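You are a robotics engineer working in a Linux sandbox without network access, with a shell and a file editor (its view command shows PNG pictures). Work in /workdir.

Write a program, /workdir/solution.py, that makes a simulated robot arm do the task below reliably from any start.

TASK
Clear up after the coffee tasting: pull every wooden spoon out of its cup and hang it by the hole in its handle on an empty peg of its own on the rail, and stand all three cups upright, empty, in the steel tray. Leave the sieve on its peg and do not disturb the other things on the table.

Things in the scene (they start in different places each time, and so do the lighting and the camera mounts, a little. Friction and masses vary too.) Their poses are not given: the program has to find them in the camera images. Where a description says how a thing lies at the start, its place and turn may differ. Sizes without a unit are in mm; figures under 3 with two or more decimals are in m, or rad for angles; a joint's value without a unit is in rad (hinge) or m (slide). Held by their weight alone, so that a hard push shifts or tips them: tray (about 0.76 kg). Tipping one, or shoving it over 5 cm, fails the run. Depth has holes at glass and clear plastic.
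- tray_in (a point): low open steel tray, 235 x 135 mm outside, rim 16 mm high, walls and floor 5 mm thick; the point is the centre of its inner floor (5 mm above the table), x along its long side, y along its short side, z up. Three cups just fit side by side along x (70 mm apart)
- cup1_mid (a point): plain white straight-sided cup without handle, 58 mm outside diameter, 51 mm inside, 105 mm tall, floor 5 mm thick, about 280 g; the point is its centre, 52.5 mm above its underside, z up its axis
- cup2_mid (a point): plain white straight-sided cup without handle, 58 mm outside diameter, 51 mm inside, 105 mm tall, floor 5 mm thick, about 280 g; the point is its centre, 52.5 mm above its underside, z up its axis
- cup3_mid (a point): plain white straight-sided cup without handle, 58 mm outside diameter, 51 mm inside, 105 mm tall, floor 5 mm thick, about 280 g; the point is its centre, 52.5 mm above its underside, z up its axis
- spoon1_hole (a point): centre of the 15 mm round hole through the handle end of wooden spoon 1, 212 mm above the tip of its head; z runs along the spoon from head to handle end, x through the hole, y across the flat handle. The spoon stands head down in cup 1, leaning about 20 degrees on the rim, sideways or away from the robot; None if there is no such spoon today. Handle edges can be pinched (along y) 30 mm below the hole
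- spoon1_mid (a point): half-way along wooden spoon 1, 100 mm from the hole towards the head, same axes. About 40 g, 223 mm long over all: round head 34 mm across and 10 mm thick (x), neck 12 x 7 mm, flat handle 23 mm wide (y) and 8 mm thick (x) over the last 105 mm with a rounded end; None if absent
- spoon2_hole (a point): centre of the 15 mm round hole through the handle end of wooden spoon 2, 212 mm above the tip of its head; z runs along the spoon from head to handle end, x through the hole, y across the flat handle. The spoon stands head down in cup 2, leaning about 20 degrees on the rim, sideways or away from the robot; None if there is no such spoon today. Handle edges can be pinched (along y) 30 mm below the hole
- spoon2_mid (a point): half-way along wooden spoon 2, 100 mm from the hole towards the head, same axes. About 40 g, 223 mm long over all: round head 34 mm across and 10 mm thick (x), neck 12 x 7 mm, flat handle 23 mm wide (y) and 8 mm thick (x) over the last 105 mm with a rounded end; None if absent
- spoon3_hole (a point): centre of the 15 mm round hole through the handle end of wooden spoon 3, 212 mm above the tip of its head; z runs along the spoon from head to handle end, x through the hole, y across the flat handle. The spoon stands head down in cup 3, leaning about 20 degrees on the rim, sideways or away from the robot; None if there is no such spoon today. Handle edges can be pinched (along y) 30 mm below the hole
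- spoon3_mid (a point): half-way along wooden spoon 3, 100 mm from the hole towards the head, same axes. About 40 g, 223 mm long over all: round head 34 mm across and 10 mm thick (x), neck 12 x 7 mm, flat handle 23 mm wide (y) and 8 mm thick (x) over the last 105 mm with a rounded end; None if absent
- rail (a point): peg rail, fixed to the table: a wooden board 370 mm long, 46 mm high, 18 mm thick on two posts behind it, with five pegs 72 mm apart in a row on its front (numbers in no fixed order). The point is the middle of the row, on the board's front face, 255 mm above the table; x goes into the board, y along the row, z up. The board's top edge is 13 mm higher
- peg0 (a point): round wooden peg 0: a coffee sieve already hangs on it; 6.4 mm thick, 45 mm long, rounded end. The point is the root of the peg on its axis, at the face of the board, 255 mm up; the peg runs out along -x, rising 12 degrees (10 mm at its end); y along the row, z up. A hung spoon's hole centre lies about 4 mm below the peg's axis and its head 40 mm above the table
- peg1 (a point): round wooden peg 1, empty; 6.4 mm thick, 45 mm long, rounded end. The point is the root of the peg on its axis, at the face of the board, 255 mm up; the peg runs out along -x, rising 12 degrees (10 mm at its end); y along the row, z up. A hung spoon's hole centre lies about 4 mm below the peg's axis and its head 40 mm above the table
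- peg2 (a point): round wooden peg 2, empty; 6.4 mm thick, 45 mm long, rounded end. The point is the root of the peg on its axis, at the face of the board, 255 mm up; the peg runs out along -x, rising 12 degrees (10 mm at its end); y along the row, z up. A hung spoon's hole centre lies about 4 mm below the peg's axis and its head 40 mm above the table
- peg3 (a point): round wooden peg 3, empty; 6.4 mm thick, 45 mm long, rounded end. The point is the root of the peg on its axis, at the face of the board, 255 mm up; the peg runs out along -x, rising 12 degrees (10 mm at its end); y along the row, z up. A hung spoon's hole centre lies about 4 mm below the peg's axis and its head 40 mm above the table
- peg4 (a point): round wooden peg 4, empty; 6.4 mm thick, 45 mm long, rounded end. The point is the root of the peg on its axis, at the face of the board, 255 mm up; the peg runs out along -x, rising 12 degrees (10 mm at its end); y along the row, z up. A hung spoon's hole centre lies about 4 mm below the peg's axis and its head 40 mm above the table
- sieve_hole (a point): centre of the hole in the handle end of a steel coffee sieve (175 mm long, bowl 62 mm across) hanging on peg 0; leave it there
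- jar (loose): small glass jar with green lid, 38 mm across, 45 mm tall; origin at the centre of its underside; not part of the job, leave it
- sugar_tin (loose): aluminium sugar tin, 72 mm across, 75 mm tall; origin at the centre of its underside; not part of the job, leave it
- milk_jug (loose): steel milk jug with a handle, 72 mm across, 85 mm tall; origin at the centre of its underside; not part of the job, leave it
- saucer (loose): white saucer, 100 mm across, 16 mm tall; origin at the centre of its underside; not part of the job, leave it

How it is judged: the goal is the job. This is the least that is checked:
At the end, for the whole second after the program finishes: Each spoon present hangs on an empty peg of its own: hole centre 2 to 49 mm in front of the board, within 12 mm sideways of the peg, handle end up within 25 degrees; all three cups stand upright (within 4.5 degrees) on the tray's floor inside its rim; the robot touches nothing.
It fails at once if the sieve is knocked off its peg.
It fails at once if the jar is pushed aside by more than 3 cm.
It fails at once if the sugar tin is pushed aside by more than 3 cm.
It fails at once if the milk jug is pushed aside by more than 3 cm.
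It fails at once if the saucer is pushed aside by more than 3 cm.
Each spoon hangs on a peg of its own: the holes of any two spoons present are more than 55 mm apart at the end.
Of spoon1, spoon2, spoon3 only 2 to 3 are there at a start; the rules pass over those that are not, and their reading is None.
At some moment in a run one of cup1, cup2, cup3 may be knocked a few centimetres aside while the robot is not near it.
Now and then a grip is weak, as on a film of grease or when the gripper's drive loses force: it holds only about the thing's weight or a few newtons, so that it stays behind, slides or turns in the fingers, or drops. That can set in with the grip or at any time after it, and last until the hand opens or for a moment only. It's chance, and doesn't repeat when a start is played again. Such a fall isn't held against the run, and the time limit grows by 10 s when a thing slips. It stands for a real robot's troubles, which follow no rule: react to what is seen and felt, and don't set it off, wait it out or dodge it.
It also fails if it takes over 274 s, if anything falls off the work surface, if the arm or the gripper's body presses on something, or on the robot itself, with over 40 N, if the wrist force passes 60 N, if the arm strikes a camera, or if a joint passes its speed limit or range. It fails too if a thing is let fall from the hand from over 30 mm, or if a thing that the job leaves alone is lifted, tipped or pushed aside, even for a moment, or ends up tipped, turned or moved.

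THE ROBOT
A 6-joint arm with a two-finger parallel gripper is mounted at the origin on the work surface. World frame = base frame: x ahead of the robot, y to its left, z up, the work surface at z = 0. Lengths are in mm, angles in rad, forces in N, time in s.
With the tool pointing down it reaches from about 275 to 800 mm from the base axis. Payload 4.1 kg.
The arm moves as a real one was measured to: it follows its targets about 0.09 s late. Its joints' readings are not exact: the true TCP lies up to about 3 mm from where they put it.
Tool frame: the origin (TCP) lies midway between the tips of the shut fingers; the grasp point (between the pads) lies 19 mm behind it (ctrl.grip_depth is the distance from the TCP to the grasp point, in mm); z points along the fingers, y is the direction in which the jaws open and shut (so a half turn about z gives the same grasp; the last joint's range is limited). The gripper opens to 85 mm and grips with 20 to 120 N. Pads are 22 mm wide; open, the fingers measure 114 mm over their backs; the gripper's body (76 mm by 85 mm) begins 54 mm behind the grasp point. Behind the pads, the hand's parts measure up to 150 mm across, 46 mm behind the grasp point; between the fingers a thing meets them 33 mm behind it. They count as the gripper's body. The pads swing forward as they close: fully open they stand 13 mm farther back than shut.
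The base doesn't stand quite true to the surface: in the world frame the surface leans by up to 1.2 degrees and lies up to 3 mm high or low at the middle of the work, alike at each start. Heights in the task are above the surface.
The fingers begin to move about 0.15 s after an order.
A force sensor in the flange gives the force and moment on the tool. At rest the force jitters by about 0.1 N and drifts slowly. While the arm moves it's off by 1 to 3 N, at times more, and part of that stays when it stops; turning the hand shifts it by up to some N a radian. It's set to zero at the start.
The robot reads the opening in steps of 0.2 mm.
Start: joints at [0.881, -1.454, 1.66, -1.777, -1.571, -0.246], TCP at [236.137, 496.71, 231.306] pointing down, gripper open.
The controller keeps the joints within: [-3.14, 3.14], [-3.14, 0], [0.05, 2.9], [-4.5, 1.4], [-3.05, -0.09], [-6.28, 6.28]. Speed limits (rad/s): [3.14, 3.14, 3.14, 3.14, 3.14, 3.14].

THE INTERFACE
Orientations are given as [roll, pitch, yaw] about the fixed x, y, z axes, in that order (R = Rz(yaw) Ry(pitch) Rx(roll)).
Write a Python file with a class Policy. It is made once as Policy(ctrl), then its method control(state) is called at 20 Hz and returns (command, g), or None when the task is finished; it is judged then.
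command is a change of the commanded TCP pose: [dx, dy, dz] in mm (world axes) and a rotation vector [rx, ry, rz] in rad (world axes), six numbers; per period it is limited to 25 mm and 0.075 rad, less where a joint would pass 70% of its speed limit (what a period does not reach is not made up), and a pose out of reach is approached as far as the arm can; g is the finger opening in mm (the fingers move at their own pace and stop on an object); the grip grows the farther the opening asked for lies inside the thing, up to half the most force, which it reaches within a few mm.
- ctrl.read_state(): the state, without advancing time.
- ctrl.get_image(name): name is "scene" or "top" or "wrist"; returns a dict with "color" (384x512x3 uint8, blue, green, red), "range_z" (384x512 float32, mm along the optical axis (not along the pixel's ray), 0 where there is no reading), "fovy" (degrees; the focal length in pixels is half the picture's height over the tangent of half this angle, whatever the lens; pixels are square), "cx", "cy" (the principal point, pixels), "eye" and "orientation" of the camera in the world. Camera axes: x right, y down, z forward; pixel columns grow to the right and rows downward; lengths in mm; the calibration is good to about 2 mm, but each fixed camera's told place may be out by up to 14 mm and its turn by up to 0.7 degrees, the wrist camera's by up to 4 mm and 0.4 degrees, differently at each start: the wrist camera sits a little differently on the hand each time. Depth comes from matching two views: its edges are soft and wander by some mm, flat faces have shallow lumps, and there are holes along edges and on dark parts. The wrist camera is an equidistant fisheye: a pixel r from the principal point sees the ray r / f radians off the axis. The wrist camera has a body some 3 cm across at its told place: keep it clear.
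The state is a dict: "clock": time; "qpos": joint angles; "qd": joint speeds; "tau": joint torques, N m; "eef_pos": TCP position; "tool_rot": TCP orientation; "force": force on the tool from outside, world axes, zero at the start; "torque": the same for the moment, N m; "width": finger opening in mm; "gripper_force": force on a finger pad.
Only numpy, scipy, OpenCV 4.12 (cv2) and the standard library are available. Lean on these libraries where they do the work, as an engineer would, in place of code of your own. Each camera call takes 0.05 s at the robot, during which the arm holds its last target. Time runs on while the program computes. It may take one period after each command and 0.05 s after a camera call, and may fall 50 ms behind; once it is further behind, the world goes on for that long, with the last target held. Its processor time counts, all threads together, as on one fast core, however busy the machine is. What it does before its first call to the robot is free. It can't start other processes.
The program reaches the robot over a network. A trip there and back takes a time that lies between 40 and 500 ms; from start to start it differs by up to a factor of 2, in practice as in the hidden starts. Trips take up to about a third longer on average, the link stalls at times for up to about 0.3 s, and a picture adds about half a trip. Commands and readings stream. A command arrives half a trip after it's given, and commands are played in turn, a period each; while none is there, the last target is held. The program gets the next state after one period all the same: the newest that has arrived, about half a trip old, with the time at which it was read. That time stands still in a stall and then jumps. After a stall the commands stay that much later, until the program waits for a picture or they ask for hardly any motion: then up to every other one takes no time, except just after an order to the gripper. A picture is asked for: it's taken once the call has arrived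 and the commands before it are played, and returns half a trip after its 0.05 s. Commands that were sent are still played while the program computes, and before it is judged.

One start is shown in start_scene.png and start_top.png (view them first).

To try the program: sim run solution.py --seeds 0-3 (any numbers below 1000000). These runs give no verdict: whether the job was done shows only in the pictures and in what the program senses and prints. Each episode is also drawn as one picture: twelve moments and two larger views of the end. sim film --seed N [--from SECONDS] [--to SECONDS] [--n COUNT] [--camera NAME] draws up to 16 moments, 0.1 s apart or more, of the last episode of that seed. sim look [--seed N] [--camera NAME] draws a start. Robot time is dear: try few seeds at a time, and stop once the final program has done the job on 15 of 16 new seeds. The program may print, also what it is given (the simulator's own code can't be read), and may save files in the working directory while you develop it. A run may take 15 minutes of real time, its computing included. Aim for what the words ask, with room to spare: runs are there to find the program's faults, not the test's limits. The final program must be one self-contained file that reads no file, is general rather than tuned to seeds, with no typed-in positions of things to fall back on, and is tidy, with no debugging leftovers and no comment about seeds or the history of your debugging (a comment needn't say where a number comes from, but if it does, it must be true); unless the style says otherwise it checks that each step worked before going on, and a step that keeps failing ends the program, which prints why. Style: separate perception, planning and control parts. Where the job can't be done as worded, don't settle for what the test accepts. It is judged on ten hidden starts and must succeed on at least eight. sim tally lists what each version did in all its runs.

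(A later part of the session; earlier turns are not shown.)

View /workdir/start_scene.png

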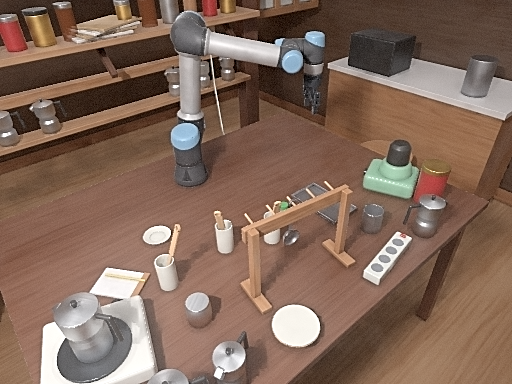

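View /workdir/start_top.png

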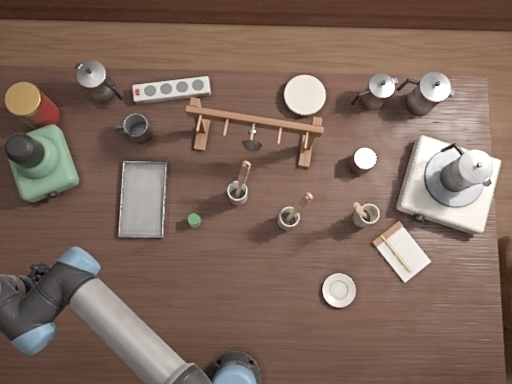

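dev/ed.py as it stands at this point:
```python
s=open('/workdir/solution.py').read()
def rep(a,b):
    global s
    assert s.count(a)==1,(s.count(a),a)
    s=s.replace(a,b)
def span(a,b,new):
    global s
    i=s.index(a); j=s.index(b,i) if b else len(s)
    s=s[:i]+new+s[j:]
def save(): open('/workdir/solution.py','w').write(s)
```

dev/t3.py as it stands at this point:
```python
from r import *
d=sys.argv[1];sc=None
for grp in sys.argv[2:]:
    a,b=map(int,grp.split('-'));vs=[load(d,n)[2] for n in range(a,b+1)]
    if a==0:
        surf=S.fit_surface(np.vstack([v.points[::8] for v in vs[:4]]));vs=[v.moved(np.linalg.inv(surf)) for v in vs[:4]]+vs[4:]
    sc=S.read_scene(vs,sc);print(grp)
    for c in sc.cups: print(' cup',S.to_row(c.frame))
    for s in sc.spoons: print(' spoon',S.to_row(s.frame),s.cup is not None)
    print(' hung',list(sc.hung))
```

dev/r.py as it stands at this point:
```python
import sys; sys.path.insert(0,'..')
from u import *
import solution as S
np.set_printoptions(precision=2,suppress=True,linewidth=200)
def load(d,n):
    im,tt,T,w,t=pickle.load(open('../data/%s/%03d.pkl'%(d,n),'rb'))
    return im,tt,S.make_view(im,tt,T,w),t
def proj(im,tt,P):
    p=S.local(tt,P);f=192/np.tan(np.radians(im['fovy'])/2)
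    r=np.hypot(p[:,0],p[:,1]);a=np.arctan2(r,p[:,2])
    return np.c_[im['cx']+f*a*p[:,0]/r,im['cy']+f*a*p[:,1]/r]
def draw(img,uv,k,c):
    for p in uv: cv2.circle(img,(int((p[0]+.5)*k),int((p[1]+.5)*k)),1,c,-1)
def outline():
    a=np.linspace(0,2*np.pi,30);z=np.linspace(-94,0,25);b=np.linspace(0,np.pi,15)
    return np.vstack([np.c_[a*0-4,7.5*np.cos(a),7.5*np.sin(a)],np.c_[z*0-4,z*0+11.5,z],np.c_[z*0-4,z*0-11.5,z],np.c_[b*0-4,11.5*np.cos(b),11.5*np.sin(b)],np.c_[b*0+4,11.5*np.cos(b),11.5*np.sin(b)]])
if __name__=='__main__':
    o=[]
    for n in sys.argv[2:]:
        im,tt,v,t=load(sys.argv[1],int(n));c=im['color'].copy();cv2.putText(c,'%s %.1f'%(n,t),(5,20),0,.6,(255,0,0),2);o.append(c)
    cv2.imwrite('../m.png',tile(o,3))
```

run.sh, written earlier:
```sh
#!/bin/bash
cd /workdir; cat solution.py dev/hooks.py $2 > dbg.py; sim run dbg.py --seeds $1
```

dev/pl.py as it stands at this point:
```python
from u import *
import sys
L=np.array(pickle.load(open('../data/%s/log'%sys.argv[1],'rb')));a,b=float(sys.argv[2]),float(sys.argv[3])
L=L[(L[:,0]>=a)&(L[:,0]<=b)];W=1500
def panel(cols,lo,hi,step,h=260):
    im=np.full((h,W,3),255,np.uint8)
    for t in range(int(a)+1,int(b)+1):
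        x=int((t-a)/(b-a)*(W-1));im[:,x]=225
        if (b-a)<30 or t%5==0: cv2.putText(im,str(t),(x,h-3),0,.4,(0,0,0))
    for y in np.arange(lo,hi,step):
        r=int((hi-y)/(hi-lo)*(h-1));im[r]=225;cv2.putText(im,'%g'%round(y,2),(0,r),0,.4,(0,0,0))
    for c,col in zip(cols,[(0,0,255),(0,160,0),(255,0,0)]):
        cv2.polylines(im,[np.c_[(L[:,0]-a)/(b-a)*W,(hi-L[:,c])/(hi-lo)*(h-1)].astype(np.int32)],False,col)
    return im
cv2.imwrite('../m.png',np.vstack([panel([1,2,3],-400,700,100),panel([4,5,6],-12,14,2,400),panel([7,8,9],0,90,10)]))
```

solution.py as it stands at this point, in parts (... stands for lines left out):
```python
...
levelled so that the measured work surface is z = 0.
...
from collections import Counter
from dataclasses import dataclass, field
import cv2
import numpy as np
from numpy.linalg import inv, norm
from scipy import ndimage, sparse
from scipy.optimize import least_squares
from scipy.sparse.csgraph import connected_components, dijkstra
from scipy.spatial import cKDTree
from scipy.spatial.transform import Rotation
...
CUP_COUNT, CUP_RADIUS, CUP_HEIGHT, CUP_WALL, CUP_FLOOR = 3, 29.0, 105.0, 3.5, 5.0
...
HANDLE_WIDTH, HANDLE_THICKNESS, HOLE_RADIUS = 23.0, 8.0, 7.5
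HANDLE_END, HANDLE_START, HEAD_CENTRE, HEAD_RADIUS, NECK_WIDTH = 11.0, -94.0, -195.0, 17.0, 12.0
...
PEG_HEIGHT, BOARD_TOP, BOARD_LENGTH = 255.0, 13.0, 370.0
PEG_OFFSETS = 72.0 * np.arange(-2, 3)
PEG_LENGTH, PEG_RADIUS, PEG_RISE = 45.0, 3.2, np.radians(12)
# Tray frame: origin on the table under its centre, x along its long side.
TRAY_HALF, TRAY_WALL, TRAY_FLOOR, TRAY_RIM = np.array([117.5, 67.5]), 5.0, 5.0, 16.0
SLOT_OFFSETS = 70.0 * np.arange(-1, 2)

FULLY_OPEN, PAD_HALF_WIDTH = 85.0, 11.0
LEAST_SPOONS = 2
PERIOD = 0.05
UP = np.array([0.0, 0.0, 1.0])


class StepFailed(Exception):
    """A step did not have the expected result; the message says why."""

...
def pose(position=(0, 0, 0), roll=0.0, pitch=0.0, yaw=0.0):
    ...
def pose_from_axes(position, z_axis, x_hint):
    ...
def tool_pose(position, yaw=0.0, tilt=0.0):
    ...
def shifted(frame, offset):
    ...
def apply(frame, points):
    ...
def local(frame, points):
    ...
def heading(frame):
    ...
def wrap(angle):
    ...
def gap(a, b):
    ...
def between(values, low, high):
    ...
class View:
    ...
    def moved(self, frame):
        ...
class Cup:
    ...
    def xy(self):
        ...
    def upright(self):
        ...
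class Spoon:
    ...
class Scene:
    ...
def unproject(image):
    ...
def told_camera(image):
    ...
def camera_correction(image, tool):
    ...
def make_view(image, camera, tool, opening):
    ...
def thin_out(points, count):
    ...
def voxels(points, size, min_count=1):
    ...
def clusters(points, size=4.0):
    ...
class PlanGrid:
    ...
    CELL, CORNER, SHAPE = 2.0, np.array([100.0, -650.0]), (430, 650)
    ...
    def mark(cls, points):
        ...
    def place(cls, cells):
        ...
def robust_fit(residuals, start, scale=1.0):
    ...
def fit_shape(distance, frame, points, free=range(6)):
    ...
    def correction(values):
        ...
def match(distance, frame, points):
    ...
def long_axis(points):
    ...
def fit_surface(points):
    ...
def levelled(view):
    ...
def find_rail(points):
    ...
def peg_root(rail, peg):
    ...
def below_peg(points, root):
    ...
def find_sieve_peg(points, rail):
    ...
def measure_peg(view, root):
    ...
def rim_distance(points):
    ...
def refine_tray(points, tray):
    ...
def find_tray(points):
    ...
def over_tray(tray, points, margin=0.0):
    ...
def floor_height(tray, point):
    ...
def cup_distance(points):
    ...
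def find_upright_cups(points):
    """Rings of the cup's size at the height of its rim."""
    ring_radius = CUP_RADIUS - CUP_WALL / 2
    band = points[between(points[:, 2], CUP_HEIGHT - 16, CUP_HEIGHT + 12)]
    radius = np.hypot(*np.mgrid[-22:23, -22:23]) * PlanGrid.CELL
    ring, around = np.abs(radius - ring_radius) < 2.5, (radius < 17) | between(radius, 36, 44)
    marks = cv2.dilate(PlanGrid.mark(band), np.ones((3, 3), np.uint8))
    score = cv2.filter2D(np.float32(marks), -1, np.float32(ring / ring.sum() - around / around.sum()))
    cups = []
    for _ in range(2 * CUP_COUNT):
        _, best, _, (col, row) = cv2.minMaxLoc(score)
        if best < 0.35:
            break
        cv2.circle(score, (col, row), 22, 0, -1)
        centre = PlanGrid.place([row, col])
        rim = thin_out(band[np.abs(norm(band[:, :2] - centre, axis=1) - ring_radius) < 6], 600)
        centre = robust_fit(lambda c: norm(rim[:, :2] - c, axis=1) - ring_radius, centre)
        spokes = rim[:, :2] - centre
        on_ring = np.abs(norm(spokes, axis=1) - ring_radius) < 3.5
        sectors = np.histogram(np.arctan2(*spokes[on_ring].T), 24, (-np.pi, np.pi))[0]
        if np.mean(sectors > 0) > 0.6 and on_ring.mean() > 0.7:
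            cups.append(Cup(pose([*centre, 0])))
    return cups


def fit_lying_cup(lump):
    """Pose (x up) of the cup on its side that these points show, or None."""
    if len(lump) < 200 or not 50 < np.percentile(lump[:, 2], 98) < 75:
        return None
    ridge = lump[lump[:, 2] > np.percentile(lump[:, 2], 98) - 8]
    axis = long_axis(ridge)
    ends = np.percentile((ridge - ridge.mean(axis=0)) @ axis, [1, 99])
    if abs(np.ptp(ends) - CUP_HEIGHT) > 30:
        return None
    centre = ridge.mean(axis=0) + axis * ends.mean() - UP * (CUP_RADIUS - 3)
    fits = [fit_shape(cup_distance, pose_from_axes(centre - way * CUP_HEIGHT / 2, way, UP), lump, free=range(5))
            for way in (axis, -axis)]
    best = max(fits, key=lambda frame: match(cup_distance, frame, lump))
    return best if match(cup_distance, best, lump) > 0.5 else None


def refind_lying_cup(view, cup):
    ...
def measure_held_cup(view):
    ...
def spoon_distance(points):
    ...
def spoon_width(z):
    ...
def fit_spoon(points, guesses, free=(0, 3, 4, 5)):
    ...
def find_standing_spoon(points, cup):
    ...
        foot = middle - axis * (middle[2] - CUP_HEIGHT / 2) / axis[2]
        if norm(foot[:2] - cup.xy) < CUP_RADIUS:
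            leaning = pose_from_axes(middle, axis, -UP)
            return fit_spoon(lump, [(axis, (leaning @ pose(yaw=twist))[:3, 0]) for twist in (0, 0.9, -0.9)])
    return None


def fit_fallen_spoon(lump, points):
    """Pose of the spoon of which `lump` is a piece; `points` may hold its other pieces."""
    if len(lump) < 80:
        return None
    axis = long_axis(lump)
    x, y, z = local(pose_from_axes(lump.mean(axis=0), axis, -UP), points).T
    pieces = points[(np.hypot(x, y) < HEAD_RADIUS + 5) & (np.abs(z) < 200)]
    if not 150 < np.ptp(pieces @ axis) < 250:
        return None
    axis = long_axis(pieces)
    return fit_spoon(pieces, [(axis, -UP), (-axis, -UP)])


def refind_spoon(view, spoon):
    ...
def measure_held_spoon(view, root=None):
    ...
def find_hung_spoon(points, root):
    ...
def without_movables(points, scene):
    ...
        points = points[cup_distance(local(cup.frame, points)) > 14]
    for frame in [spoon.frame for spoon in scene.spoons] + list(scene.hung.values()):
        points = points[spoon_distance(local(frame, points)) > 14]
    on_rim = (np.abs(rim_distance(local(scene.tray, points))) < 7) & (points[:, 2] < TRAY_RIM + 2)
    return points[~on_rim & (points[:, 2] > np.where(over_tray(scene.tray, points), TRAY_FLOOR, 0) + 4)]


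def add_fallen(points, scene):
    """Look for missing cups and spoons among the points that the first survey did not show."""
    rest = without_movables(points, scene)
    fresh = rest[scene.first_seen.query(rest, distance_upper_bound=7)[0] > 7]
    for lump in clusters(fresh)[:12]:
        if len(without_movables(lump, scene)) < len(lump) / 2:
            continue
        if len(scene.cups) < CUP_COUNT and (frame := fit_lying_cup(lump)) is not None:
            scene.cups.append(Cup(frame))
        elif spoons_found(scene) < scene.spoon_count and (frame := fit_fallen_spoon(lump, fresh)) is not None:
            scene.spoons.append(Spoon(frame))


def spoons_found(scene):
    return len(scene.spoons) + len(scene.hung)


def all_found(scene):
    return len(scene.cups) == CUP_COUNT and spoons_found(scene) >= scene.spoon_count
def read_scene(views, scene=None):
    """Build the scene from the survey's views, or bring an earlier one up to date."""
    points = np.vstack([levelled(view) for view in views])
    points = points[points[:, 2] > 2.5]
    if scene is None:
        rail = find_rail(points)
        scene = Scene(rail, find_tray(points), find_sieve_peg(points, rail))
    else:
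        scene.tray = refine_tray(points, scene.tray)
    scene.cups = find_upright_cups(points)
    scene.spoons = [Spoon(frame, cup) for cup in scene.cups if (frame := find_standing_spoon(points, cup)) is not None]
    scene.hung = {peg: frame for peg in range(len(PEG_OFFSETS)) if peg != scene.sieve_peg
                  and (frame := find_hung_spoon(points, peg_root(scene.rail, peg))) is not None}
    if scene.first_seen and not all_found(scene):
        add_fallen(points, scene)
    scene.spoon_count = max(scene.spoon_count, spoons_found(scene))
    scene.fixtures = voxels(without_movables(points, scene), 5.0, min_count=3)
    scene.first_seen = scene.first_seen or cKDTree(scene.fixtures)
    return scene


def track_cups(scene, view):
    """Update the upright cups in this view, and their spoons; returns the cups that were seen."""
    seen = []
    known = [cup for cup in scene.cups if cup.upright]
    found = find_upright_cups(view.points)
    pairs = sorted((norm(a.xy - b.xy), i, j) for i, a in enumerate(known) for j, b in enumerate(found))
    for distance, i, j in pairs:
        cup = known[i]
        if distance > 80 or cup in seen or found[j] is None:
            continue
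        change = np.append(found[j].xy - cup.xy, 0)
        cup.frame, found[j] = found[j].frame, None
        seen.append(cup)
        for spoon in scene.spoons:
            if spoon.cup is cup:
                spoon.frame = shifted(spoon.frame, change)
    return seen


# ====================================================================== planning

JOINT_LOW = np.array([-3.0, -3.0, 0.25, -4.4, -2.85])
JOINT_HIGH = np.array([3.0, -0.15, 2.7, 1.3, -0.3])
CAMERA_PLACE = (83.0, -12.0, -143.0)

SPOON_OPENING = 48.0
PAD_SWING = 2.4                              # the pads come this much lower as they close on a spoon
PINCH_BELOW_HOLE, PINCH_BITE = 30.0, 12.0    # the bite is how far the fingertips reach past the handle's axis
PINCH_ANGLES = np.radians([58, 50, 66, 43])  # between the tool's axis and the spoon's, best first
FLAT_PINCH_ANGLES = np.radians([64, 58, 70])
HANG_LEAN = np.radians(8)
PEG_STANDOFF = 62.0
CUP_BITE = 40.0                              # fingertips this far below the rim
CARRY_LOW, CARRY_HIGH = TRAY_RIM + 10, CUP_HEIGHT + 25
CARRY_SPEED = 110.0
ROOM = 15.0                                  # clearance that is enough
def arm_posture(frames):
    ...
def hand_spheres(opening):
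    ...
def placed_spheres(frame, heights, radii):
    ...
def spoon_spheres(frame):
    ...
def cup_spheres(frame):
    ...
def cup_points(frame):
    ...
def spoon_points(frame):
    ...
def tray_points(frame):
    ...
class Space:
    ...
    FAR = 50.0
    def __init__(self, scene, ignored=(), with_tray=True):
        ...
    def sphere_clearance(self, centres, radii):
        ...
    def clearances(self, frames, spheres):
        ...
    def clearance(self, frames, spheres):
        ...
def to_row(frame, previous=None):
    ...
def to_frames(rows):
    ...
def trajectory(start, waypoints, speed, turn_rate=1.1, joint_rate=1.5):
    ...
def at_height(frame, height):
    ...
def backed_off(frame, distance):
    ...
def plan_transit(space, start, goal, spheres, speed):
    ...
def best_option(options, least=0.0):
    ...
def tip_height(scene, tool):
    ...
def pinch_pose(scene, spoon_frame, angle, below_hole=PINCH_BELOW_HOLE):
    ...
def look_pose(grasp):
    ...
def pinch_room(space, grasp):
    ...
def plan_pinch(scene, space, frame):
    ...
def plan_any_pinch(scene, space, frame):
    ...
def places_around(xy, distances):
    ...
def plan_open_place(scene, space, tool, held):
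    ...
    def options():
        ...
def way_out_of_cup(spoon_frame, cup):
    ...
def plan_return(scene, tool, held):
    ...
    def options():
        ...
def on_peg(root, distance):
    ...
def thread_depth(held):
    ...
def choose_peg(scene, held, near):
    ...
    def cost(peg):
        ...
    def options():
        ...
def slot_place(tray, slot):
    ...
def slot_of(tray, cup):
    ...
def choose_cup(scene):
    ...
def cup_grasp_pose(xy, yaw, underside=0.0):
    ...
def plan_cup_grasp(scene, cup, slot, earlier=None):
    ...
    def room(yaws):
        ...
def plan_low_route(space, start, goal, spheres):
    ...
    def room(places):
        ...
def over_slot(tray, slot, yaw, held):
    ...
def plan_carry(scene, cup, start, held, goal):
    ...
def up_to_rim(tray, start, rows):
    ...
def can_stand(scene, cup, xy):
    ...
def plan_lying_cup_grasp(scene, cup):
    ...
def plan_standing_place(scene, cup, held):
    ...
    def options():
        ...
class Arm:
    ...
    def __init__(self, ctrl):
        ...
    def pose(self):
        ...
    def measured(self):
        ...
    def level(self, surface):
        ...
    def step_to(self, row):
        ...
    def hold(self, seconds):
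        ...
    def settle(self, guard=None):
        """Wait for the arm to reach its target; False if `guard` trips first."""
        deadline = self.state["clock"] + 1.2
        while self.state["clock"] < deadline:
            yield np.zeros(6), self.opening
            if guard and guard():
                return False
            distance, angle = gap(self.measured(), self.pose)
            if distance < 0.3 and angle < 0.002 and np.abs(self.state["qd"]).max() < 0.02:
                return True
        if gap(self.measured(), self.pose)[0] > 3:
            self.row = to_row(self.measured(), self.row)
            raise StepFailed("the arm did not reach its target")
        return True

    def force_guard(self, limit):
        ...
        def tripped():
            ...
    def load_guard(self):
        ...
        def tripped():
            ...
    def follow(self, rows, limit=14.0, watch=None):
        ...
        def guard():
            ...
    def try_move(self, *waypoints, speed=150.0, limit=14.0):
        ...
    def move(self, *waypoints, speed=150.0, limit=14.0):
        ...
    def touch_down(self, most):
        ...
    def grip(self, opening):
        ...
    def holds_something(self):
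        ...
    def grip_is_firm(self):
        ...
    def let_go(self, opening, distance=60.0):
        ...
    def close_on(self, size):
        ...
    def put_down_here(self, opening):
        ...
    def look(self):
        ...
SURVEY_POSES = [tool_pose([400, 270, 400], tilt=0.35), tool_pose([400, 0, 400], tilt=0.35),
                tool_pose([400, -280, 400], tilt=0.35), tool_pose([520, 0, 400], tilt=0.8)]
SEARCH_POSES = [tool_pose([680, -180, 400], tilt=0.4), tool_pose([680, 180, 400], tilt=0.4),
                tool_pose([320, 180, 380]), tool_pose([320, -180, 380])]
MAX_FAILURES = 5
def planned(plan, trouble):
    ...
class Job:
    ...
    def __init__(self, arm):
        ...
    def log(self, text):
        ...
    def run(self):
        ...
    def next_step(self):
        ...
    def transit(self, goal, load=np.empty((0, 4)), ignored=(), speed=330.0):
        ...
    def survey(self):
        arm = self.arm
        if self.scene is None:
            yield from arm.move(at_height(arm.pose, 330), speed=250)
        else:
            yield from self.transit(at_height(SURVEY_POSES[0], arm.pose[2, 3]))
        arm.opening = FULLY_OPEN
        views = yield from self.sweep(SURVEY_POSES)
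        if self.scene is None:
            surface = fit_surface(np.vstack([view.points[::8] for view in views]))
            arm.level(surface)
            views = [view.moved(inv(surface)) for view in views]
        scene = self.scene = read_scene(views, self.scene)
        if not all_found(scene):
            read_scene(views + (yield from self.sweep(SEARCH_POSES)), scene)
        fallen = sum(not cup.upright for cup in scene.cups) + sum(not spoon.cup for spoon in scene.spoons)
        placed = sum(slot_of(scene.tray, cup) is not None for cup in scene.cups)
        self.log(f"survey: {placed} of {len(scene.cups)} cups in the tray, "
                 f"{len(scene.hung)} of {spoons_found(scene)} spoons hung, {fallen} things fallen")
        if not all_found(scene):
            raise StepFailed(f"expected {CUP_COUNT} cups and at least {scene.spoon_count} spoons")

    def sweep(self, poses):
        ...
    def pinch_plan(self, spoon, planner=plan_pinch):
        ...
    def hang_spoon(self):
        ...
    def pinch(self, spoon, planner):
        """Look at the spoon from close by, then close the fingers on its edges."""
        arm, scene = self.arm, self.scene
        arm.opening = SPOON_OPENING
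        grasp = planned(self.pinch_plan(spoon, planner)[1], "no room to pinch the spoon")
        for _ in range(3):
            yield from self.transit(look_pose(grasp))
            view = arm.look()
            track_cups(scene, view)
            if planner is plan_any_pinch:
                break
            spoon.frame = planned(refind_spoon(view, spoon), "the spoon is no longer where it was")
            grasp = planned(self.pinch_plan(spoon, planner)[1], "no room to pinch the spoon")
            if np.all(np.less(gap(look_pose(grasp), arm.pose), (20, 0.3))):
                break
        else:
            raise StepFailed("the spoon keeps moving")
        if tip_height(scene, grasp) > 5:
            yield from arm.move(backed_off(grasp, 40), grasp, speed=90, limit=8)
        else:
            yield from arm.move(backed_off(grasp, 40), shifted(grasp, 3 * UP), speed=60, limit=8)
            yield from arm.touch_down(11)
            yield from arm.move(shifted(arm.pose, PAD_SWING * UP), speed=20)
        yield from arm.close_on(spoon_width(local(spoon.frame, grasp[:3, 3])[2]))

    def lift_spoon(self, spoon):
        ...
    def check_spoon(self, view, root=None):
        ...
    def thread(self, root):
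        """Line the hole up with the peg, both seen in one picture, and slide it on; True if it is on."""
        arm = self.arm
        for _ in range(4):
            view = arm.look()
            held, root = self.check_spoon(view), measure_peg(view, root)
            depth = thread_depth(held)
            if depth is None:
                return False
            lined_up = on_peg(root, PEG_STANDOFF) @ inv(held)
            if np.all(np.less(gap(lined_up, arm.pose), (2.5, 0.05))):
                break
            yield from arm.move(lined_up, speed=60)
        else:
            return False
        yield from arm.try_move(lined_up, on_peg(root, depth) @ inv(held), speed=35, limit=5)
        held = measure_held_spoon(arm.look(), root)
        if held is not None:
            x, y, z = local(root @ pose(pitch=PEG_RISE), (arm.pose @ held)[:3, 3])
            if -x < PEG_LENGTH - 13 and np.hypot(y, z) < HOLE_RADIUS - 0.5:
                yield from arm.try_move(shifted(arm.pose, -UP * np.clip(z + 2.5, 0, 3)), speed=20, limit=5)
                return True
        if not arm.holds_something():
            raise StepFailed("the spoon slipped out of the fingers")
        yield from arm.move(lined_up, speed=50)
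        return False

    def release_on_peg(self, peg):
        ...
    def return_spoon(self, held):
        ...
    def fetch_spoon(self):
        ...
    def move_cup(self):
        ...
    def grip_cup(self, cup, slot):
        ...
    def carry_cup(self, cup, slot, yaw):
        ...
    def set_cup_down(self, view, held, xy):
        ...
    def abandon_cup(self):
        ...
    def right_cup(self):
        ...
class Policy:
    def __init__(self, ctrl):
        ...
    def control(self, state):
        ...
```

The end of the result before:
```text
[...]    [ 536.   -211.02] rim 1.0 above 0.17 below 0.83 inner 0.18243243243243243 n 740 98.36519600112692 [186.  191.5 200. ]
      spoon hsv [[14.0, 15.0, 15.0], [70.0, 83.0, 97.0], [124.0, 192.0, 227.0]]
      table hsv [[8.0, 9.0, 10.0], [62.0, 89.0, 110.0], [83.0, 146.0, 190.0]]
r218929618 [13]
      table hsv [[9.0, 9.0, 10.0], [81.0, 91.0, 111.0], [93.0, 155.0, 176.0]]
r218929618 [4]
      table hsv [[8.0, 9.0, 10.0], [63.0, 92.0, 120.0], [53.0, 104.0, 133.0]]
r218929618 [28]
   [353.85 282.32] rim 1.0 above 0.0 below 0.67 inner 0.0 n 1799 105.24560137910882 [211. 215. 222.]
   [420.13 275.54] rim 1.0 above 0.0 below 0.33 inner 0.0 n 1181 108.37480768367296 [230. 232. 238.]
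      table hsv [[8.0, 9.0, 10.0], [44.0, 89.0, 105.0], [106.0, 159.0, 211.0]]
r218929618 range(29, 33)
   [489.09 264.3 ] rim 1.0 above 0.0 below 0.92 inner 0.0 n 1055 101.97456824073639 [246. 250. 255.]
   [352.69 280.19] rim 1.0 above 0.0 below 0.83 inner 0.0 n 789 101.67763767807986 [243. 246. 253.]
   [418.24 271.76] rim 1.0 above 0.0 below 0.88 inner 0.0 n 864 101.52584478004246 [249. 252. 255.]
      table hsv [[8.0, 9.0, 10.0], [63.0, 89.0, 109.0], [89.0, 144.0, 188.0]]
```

```bash
cd /workdir/dev; python3 - <<'E'
from ed import *
span('''    cups = []
    for _ in range(2 * CUP_COUNT)''','def fit_lying_cup','''    above = points[between(points[:, 2], CUP_HEIGHT + 10, CUP_HEIGHT + 25)]

    def ring_covered(layer, centre):
        spokes = layer[:, :2] - centre
        spokes = spokes[np.abs(norm(spokes, axis=1) - ring_radius) < 3.5]
        return np.mean(np.histogram(np.arctan2(*spokes.T), 24, (-np.pi, np.pi))[0] > 0)

    cups = []
    for _ in range(2 * CUP_COUNT):
        _, best, _, (col, row) = cv2.minMaxLoc(score)
        if best < 0.35:
            break
        cv2.circle(score, (col, row), 22, 0, -1)
        centre = PlanGrid.place([row, col])
        rim = thin_out(band[np.abs(norm(band[:, :2] - centre, axis=1) - ring_radius) < 6], 600)
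        centre = robust_fit(lambda c: norm(rim[:, :2] - c, axis=1) - ring_radius, centre)
        if ring_covered(band, centre) > 0.7 and ring_covered(above, centre) < 0.45:
            cups.append(Cup(pose([*centre, 0])))
    return cups


''')
rep('"""Rings of the cup\'s size at the height of its rim."""','"""Rings of the cup\'s size that end at the height of its rim."""')
rep('''def fit_fallen_spoon(lump, points):
    """Pose of the spoon of which `lump` is a piece; `points` may hold its other pieces."""
    if len(lump) < 80:
        return None
''','''def is_wooden(colours):
    hue, saturation, _ = cv2.cvtColor(colours[None], cv2.COLOR_BGR2HSV)[0].T
    return between(hue, 9, 32) & (saturation > 40)


def fit_fallen_spoon(lump, points):
    """Pose of the spoon of which `lump` is a piece; `points` may hold its other pieces."""
    if len(lump) < 80:
        return None
''')
rep('''    return fit_spoon(pieces, [(axis, -UP), (-axis, -UP)])
''','''    frame = fit_spoon(pieces, [(axis, -UP), (-axis, -UP)])
    return frame if frame is not None and match(spoon_distance, frame, lump) > 0.5 else None
''')
span('def add_fallen','def spoons_found','''def add_fallen(points, wooden, scene):
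    """Look for missing cups and spoons among the points that the first survey did not show."""
    def fresh(cloud):
        cloud = without_movables(cloud, scene)
        return cloud[scene.first_seen.query(cloud, distance_upper_bound=7)[0] > 7]

    for lump in clusters(fresh(points[~wooden]))[:10]:
        if len(scene.cups) < CUP_COUNT and (frame := fit_lying_cup(lump)) is not None:
            scene.cups.append(Cup(frame))
    wood = fresh(points[wooden])
    for lump in clusters(wood)[:10]:
        unexplained = len(without_movables(lump, scene)) > len(lump) / 2
        if unexplained and spoons_found(scene) < scene.spoon_count and (frame := fit_fallen_spoon(lump, wood)) is not None:
            scene.spoons.append(Spoon(frame))


''')
rep('''    points = points[points[:, 2] > 2.5]
    if scene is None:''','''    raised = (points[:, 2] > 2.5) & (norm(points[:, :2], axis=1) > BASE_ZONE)
    points, colours = points[raised], np.vstack([view.colours for view in views])[raised]
    if scene is None:''')
rep('''        add_fallen(points, scene)
    scene.spoon_count = max(scene.spoon_count, spoons_found(scene))
    scene.fixtures = voxels(without_movables(points, scene), 5.0, min_count=3)
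    scene.first_seen = scene.first_seen or cKDTree(scene.fixtures)
''','''        add_fallen(points, is_wooden(colours), scene)
    scene.fixtures = voxels(without_movables(points, scene), 5.0, min_count=3)
    if all_found(scene):
        scene.spoon_count = spoons_found(scene)
        scene.first_seen = scene.first_seen or cKDTree(scene.fixtures)
''')
rep('''LEAST_SPOONS = 2
''','''BASE_ZONE = 250.0  # what is seen nearer to the base axis than this is the robot itself
LEAST_SPOONS = 2
''')
rep('''        if not all_found(scene):
            read_scene(views +''','''        if len(scene.cups) <= CUP_COUNT and not all_found(scene):
            read_scene(views +''')
rep('''def track_cups(scene, view):
    """Update the upright cups in this view, and their spoons; returns the cups that were seen."""''','''def track_cups(scene, view):
    """Update the upright cups in this view, and their spoons; returns the cups that were seen."""''')
rep('''# ====================================================================== planning
''','''def track_spoon(scene, view, spoon):
    """Update a spoon from a close view; False if it is not there. If its cup is hidden, that moves with it."""
    cup_seen = spoon.cup in track_cups(scene, view)
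    frame = refind_spoon(view, spoon)
    if frame is None:
        return False
    if spoon.cup and not cup_seen:
        in_cup = [0, 0, HEAD_CENTRE + 35]
        change = apply(frame, in_cup) - apply(spoon.frame, in_cup)
        if norm(change) > 5:
            spoon.cup.frame = shifted(spoon.cup.frame, change * [1, 1, 0])
    spoon.frame = frame
    return True


# ====================================================================== planning
''')
rep('''            view = arm.look()
            track_cups(scene, view)
            if planner is plan_any_pinch:
                break
            spoon.frame = planned(refind_spoon(view, spoon), "the spoon is no longer where it was")
''','''            if planner is plan_any_pinch:  # the handle's end is out of sight, so the survey has to do
                break
            if not track_spoon(scene, arm.look(), spoon):
                raise StepFailed("the spoon is no longer where it was")
''')
rep('''            if distance < 0.3 and angle < 0.002 and''','''            if distance < 0.9 and angle < 0.004 and''')
rep('''        deadline = self.state["clock"] + 1.2
''','''        deadline = self.state["clock"] + 1.2
        yield np.zeros(6), self.opening
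''')
save()
E
python3 t3.py r218930035 0-3 8-15 16-19
cat > inj1.py <<'E'

# injected drop of a spoon (recovery test only): chosen by the top camera's told height
_c2 = Policy.control
_I = dict(n=0, t0=None, done=0)
def _ctl(self, st):
    r = _c2(self, st)
    if 'k' not in _I:
        _I['k'] = int(abs(st['qd'][0]) * 1e7) % 4
    arm = self.arm
    if r is None: return r
    if arm.gripping and arm.opening < 20 and not _I['done']:
        _I['t0'] = _I['t0'] or st['clock']
        if st['clock'] - _I['t0'] > [2.6, 3.2, 3.8, 4.3][_I['k']]:
            _I['n'] += 1
            if _I['n'] == 1: print('INJECT drop', _I['k'], st['clock'], st['eef_pos'])
            if _I['n'] > 10: _I['done'] = 1
            return r[0], 32.0
    return r
Policy.control = _ctl
E
cd ..; time dev/run.sh 6-9 dev/inj1.py | grep -v "measure_held_cup\|plan_carry"
```

```text
0-3
 cup [454.95  18.13   0.     0.     0.     0.  ]
 cup [ 503.46 -151.01    0.      0.      0.      0.  ]
 cup [ 415.75 -273.26    0.      0.      0.      0.  ]
 spoon [ 542.87 -198.71  203.56    0.      0.38   -0.87] True
 spoon [ 432.4  -334.18  203.33   -0.02    0.4    -1.28] True
 hung []
8-15
 cup [454.3   17.59   0.     0.     0.     0.  ]
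 cup [ 504.24 -151.12    0.      0.      0.      0.  ]
 cup [ 398.7  -223.92    0.      0.      0.      0.  ]
 cup [ 415.84 -273.14    0.      0.      0.      0.  ]
 spoon [ 543.48 -198.22  203.36   -0.03    0.37   -0.91] True
 spoon [ 416.79 -282.69  203.46   -0.06    0.38   -1.31] True
 spoon [ 433.41 -333.85  203.46   -0.04    0.39   -1.29] True
 hung []
16-19
 cup [453.98  16.95   0.     0.     0.     0.  ]
 cup [ 503.4  -151.51    0.      0.      0.      0.  ]
 cup [ 399.64 -224.82    0.      0.      0.      0.  ]
 spoon [ 543.31 -198.89  203.25   -0.02    0.39   -0.91] True
 spoon [ 417.08 -283.24  203.48   -0.02    0.37   -1.26] True
 hung []
seed 6: ran (91.86 s, 3.36 s of it while the program computed)
  peaks (forces smoothed over 0.04 s; joint_speed as a share of its limit): {'wrist_N': 3.54, 'joint_speed': 0.63}
  printed:
    rec /workdir/data/r219537126
          [2.9 #-1] camera_correction [-0.5 -3.4  0. ]
       7.7 s  survey: 0 of 3 cups in the tray, 0 of 3 spoons hung, 0 things fallen
          [13.5 #5] measure_held_spoon [ 25.6  -0.6 -27.4 180.  -57.9   0. ]
          [13.5 #5] choose_peg 2
    INJECT drop 1 14.9333 [599.4 -85.7 317.7]
          [15.5 #6] measure_held_spoon None
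          [15.5 #7] measure_held_spoon None
          [17.8 #8] measure_held_spoon None
      19.6 s  hang spoon failed: the spoon is not seen in the fingers
      26.8 s  survey: 0 of 3 cups in the tray, 0 of 3 spoons hung, 1 things fallen
          [33.0 #14] measure_held_spoon [ 25.6  -0.7 -27.6 180.  -57.9   0. ]
          [33.0 #14] choose_peg 2
          [35.4 #15] measure_held_spoon [ 25.5  -0.8 -27.6 180.  -57.9   0. ]
          [35.4 #15] measure_peg [-0.3 -0.4 -1.2]
          [37.4 #16] measure_held_spoon [ 25.4  -0.9 -27.6 180.  -57.9   0. ]
      39.7 s  spoon hung, 7 mm in front of the board
          [45.6 #19] measure_held_spoon [ 25.5  -0.7 -27.6 180.  -57.9   0. ]
          [45.6 #19] choose_peg 3
          [48.2 #20] measure_held_spoon [ 25.4  -0.5 -27.6 180.  -57.9   0. ]
          [48.2 #20] measure_peg [ 0.4 -0.4 -1.2]
          [50.1 #21] measure_held_spoon [ 25.3  -0.6 -27.7 180.  -57.8   0. ]
      52.6 s  spoon hung, 6 mm in front of the board
      52.6 s  fetch spoon failed: no clear way for the arm
      59.9 s  survey: 0 of 3 cups in the tray, 2 of 3 spoons hung, 1 things fallen
      59.9 s  fetch spoon failed: no clear way for the arm
      67.5 s  survey: 0 of 3 cups in the tray, 2 of 3 spoons hung, 1 things fallen
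      67.5 s  fetch spoon failed: no clear way for the arm
      75.2 s  survey: 0 of 3 cups in the tray, 2 of 3 spoons hung, 1 things fallen
      75.2 s  fetch spoon failed: no clear way for the arm
      89.7 s  survey: 0 of 3 cups in the tray, 2 of 3 spoons hung, 1 things fallen
      89.7 s  fetch spoon failed: no room to pinch the spoon
      89.7 s  giving up: fetch spoon failed 5 times
seed 7: stopped at 100.77 s: the force at the wrist passed 60 N (100.77 s, 4.07 s of it while the program computed)
  peaks (forces smoothed over 0.04 s; joint_speed as a share of its limit): {'wrist_N': 70.12, 'joint_speed': 0.55}
  printed:
    rec /workdir/data/r219537186
          [2.9 #-1] camera_correction [-0.6 -1.   0. ]
       7.9 s  survey: 0 of 3 cups in the tray, 0 of 2 spoons hung, 0 things fallen
          [14.1 #5] measure_held_spoon [ 26.3  -0.3 -27.9 180.  -57.8   0. ]
          [14.1 #5] choose_peg 1
          [16.3 #6] measure_held_spoon [ 26.2  -0.3 -27.8 180.  -57.7   0. ]
          [16.3 #6] measure_peg [ 0.2  1.1 -1.1]
    INJECT drop 3 16.625 [606.5 -95.9 230.6]
          [18.2 #7] measure_held_spoon None
      20.1 s  hang spoon failed: the spoon slipped out of the fingers
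      35.4 s  survey: 0 of 4 cups in the tray, 0 of 2 spoons hung, 1 things fallen
      35.4 s  survey failed: expected 3 cups and at least 2 spoons
      51.5 s  survey: 0 of 3 cups in the tray, 0 of 2 spoons hung, 1 things fallen
          [58.7 #25] measure_held_spoon [ 25.9  -0.4 -27.4 180.  -57.9   0. ]
          [58.7 #25] choose_peg 1
          [61.7 #26] measure_held_spoon [ 25.7  -0.6 -27.3 180.  -57.8   0. ]
          [61.7 #26] measure_peg [ 0.1  1.  -1.2]
          [63.6 #27] measure_held_spoon [ 25.8  -0.6 -27.4 180.  -57.6   0. ]
      66.1 s  spoon hung, 10 mm in front of the board
      66.1 s  fetch spoon failed: no room to pinch the spoon
      81.3 s  survey: 0 of 3 cups in the tray, 1 of 2 spoons hung, 1 things fallen
      81.3 s  fetch spoon failed: no clear way for the arm
      97.2 s  survey: 0 of 3 cups in the tray, 1 of 2 spoons hung, 1 things fallen
seed 8: stopped at 123.81 s: the force at the wrist passed 60 N (123.81 s, 2.61 s of it while the program computed)
  peaks (forces smoothed over 0.04 s; joint_speed as a share of its limit): {'wrist_N': 61.87, 'joint_speed': 0.59}
  printed:
    rec /workdir/data/r219537250
          [2.9 #-1] camera_correction [ 1.1 -1.   0. ]
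       7.9 s  survey: 0 of 3 cups in the tray, 0 of 3 spoons hung, 0 things fallen
          [14.2 #5] measure_held_spoon [ 25.1  -0.5 -27.9 180.  -57.6   0. ]
          [14.2 #5] choose_peg 3
    INJECT drop 0 15.1167 [488.6 102.3 331.2]
      18.7 s  hang spoon failed: the spoon slipped out of the fingers
      25.8 s  survey: 0 of 3 cups in the tray, 0 of 3 spoons hung, 1 things fallen
          [31.9 #12] measure_held_spoon [ 25.3  -0.5 -27.8 180.  -57.6   0. ]
          [31.9 #12] choose_peg 2
          [35.4 #13] measure_held_spoon [ 25.2  -0.4 -27.8 180.  -57.7   0. ]
          [35.4 #13] measure_peg [0.1 1.4 1.3]
          [37.3 #14] measure_held_spoon [ 25.3  -0.3 -27.9 180.  -57.6   0. ]
      39.7 s  spoon hung, 6 mm in front of the board
          [46.1 #17] measure_held_spoon [ 25.2  -0.7 -27.8 180.  -57.7   0. ]
          [46.1 #17] choose_peg 3
          [49.1 #18] measure_held_spoon [ 25.3  -0.6 -27.8 180.  -57.8   0. ]
          [49.1 #18] measure_peg [-0.   1.5  1.6]
          [51.0 #19] measure_held_spoon [ 25.3  -0.7 -27.9 180.  -57.7   0. ]
      53.6 s  spoon hung, 6 mm in front of the board
      72.6 s  fetch spoon failed: no clear way for the arm
      81.7 s  survey: 0 of 3 cups in the tray, 2 of 3 spoons hung, 1 things fallen
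     100.7 s  fetch spoon failed: no clear way for the arm
     117.8 s  survey: 0 of 3 cups in the tray, 2 of 3 spoons hung, 1 things fallen
seed 9: ran (127.16 s, 1.48 s of it while the program computed)
  peaks (forces smoothed over 0.04 s; joint_speed as a share of its limit): {'wrist_N': 13.73, 'joint_speed': 0.56}
  printed:
    rec /workdir/data/r219537397
          [2.7 #-1] camera_correction [-0.1 -4.1  0. ]
       7.6 s  survey: 0 of 3 cups in the tray, 0 of 3 spoons hung, 0 things fallen
          [13.1 #5] measure_held_spoon None
          [13.1 #6] measure_held_spoon None
          [14.9 #7] measure_held_spoon None
    INJECT drop 2 15.1417 [484.    0.7 296.6]
      19.2 s  hang spoon failed: the spoon is not seen in the fingers
      26.6 s  survey: 0 of 3 cups in the tray, 0 of 3 spoons hung, 0 things fallen
          [32.9 #13] measure_held_spoon [ 25.6  -0.8 -28.2 180.  -57.9   0. ]
          [32.9 #13] choose_peg 0
          [34.7 #14] measure_held_spoon [ 25.3  -0.8 -28.  180.  -57.9   0. ]
          [34.7 #14] measure_peg [-2.4  0.1 -0.4]
          [36.6 #15] measure_held_spoon [ 25.5  -1.  -28.1 180.  -57.9   0. ]
      39.1 s  spoon hung, 30 mm in front of the board
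          [45.1 #18] measure_held_spoon [ 25.5  -0.6 -28.2 180.  -58.3   0. ]
          [45.1 #18] choose_peg 1
          [48.0 #19] measure_held_spoon [ 25.3  -0.6 -28.1 180.  -58.2   0. ]
          [48.0 #19] measure_peg [-1.9  0.3 -0.2]
          [49.8 #20] measure_held_spoon [ 25.3  -0.7 -28.1 180.  -58.1   0. ]
      52.2 s  spoon hung, 30 mm in front of the board
          [58.5 #23] measure_held_spoon [ 25.4  -0.7 -28.2 180.  -57.9   0. ]
          [58.5 #23] choose_peg 2
          [61.5 #24] measure_held_spoon [ 25.4  -0.6 -28.1 180.  -58.    0. ]
          [61.5 #24] measure_peg [-1.4  0.5 -0. ]
          [63.3 #25] measure_held_spoon [ 25.4  -0.7 -28.2 180.  -57.9   0. ]
      65.7 s  spoon hung, 29 mm in front of the board
      81.5 s  cup placed, 1.7 mm from the middle of its place
      98.4 s  cup placed, 1.1 mm from the middle of its place
     118.5 s  cup placed, 1.0 mm from the middle of its place
     125.5 s  survey: 3 of 3 cups in the tray, 3 of 3 spoons hung, 0 things fallen
     125.5 s  done: the spoons hang on the rail and the cups stand in the tray
seed 6 drawn, picture: /workdir/pics/film_14_6.png
seed 7 drawn, picture: /workdir/pics/film_14_7.png
seed 8 drawn, picture: /workdir/pics/film_14_8.png
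seed 9 drawn, picture: /workdir/pics/film_14_9.png
4 run

real	3m37.393s
user	0m0.041s
sys	0m0.011s
```

View /workdir/pics/film_14_7.png

```bash
cd /workdir/dev; python3 - <<'E'
from r import *
o=[]
for d,n in (('r219537126',11),('r219537126',12),('r219537186',10),('r219537186',11),('r219537186',12),('r219537250',8),('r219537250',9),('r219537397',4),('r219537397',5)):
    im,tt,v,t=load(d,int(n));c=im['color'].copy();cv2.putText(c,'%s %s %.1f'%(d[-3:],n,t),(5,20),0,.6,(255,0,0),2);o.append(c)
cv2.imwrite('../m.png',tile(o,3))
for d in ('r219537186','r219537250'):
    L=np.array(pickle.load(open('../data/%s/log'%d,'rb')));print(L[-1])
E
ls ../data/r219537186 ../data/r219537250
```

View /workdir/m.png

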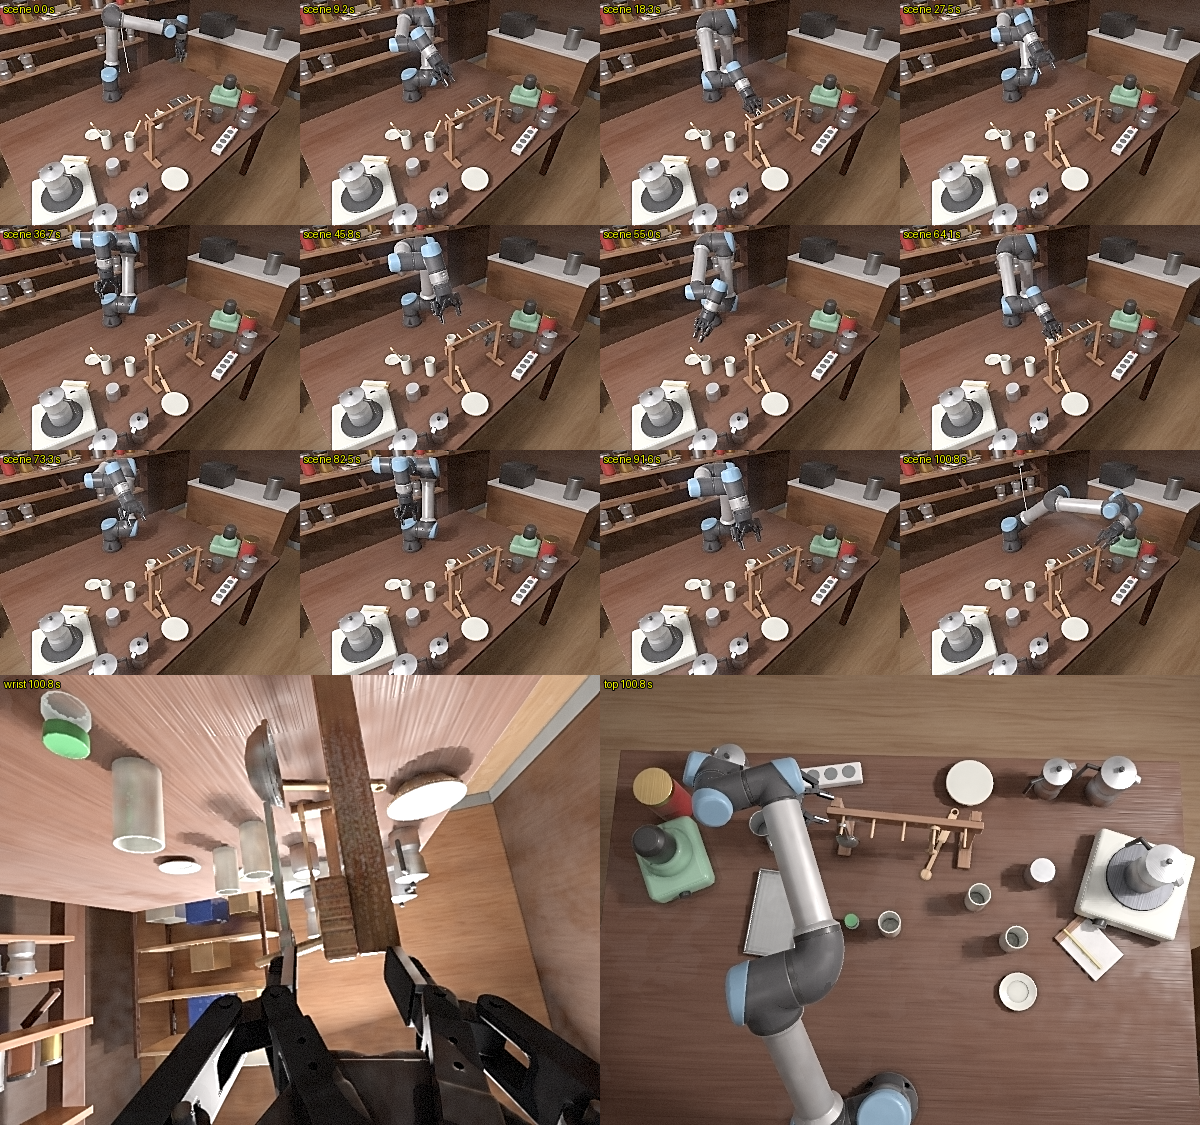

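```text
[ 95.28 323.71 174.54 387.13  -0.19  -2.33  -0.47  85.     0.    85.    -0.08   0.04  -0.01]
[115.49 323.71 174.55 384.18  -1.6    4.51   0.17  85.     0.    85.    -0.01   0.08  -0.06]
../data/r219537186:
000.pkl
001.pkl
002.pkl
003.pkl
004.pkl
005.pkl
006.pkl
007.pkl
008.pkl
009.pkl
010.pkl
011.pkl
012.pkl
013.pkl
014.pkl
015.pkl
016.pkl
017.pkl
018.pkl
019.pkl
020.pkl
021.pkl
022.pkl
023.pkl
024.pkl
025.pkl
026.pkl
027.pkl
028.pkl
029.pkl
030.pkl
031.pkl
032.pkl
033.pkl
034.pkl
035.pkl
036.pkl
037.pkl
038.pkl
039.pkl
040.pkl
041.pkl
042.pkl
043.pkl
044.pkl
log

../data/r219537250:
000.pkl
001.pkl
002.pkl
003.pkl
004.pkl
005.pkl
006.pkl
007.pkl
008.pkl
009.pkl
010.pkl
011.pkl
012.pkl
013.pkl
014.pkl
015.pkl
016.pkl
017.pkl
018.pkl
019.pkl
020.pkl
021.pkl
022.pkl
023.pkl
024.pkl
025.pkl
026.pkl
027.pkl
028.pkl
029.pkl
030.pkl
031.pkl
032.pkl
log
```

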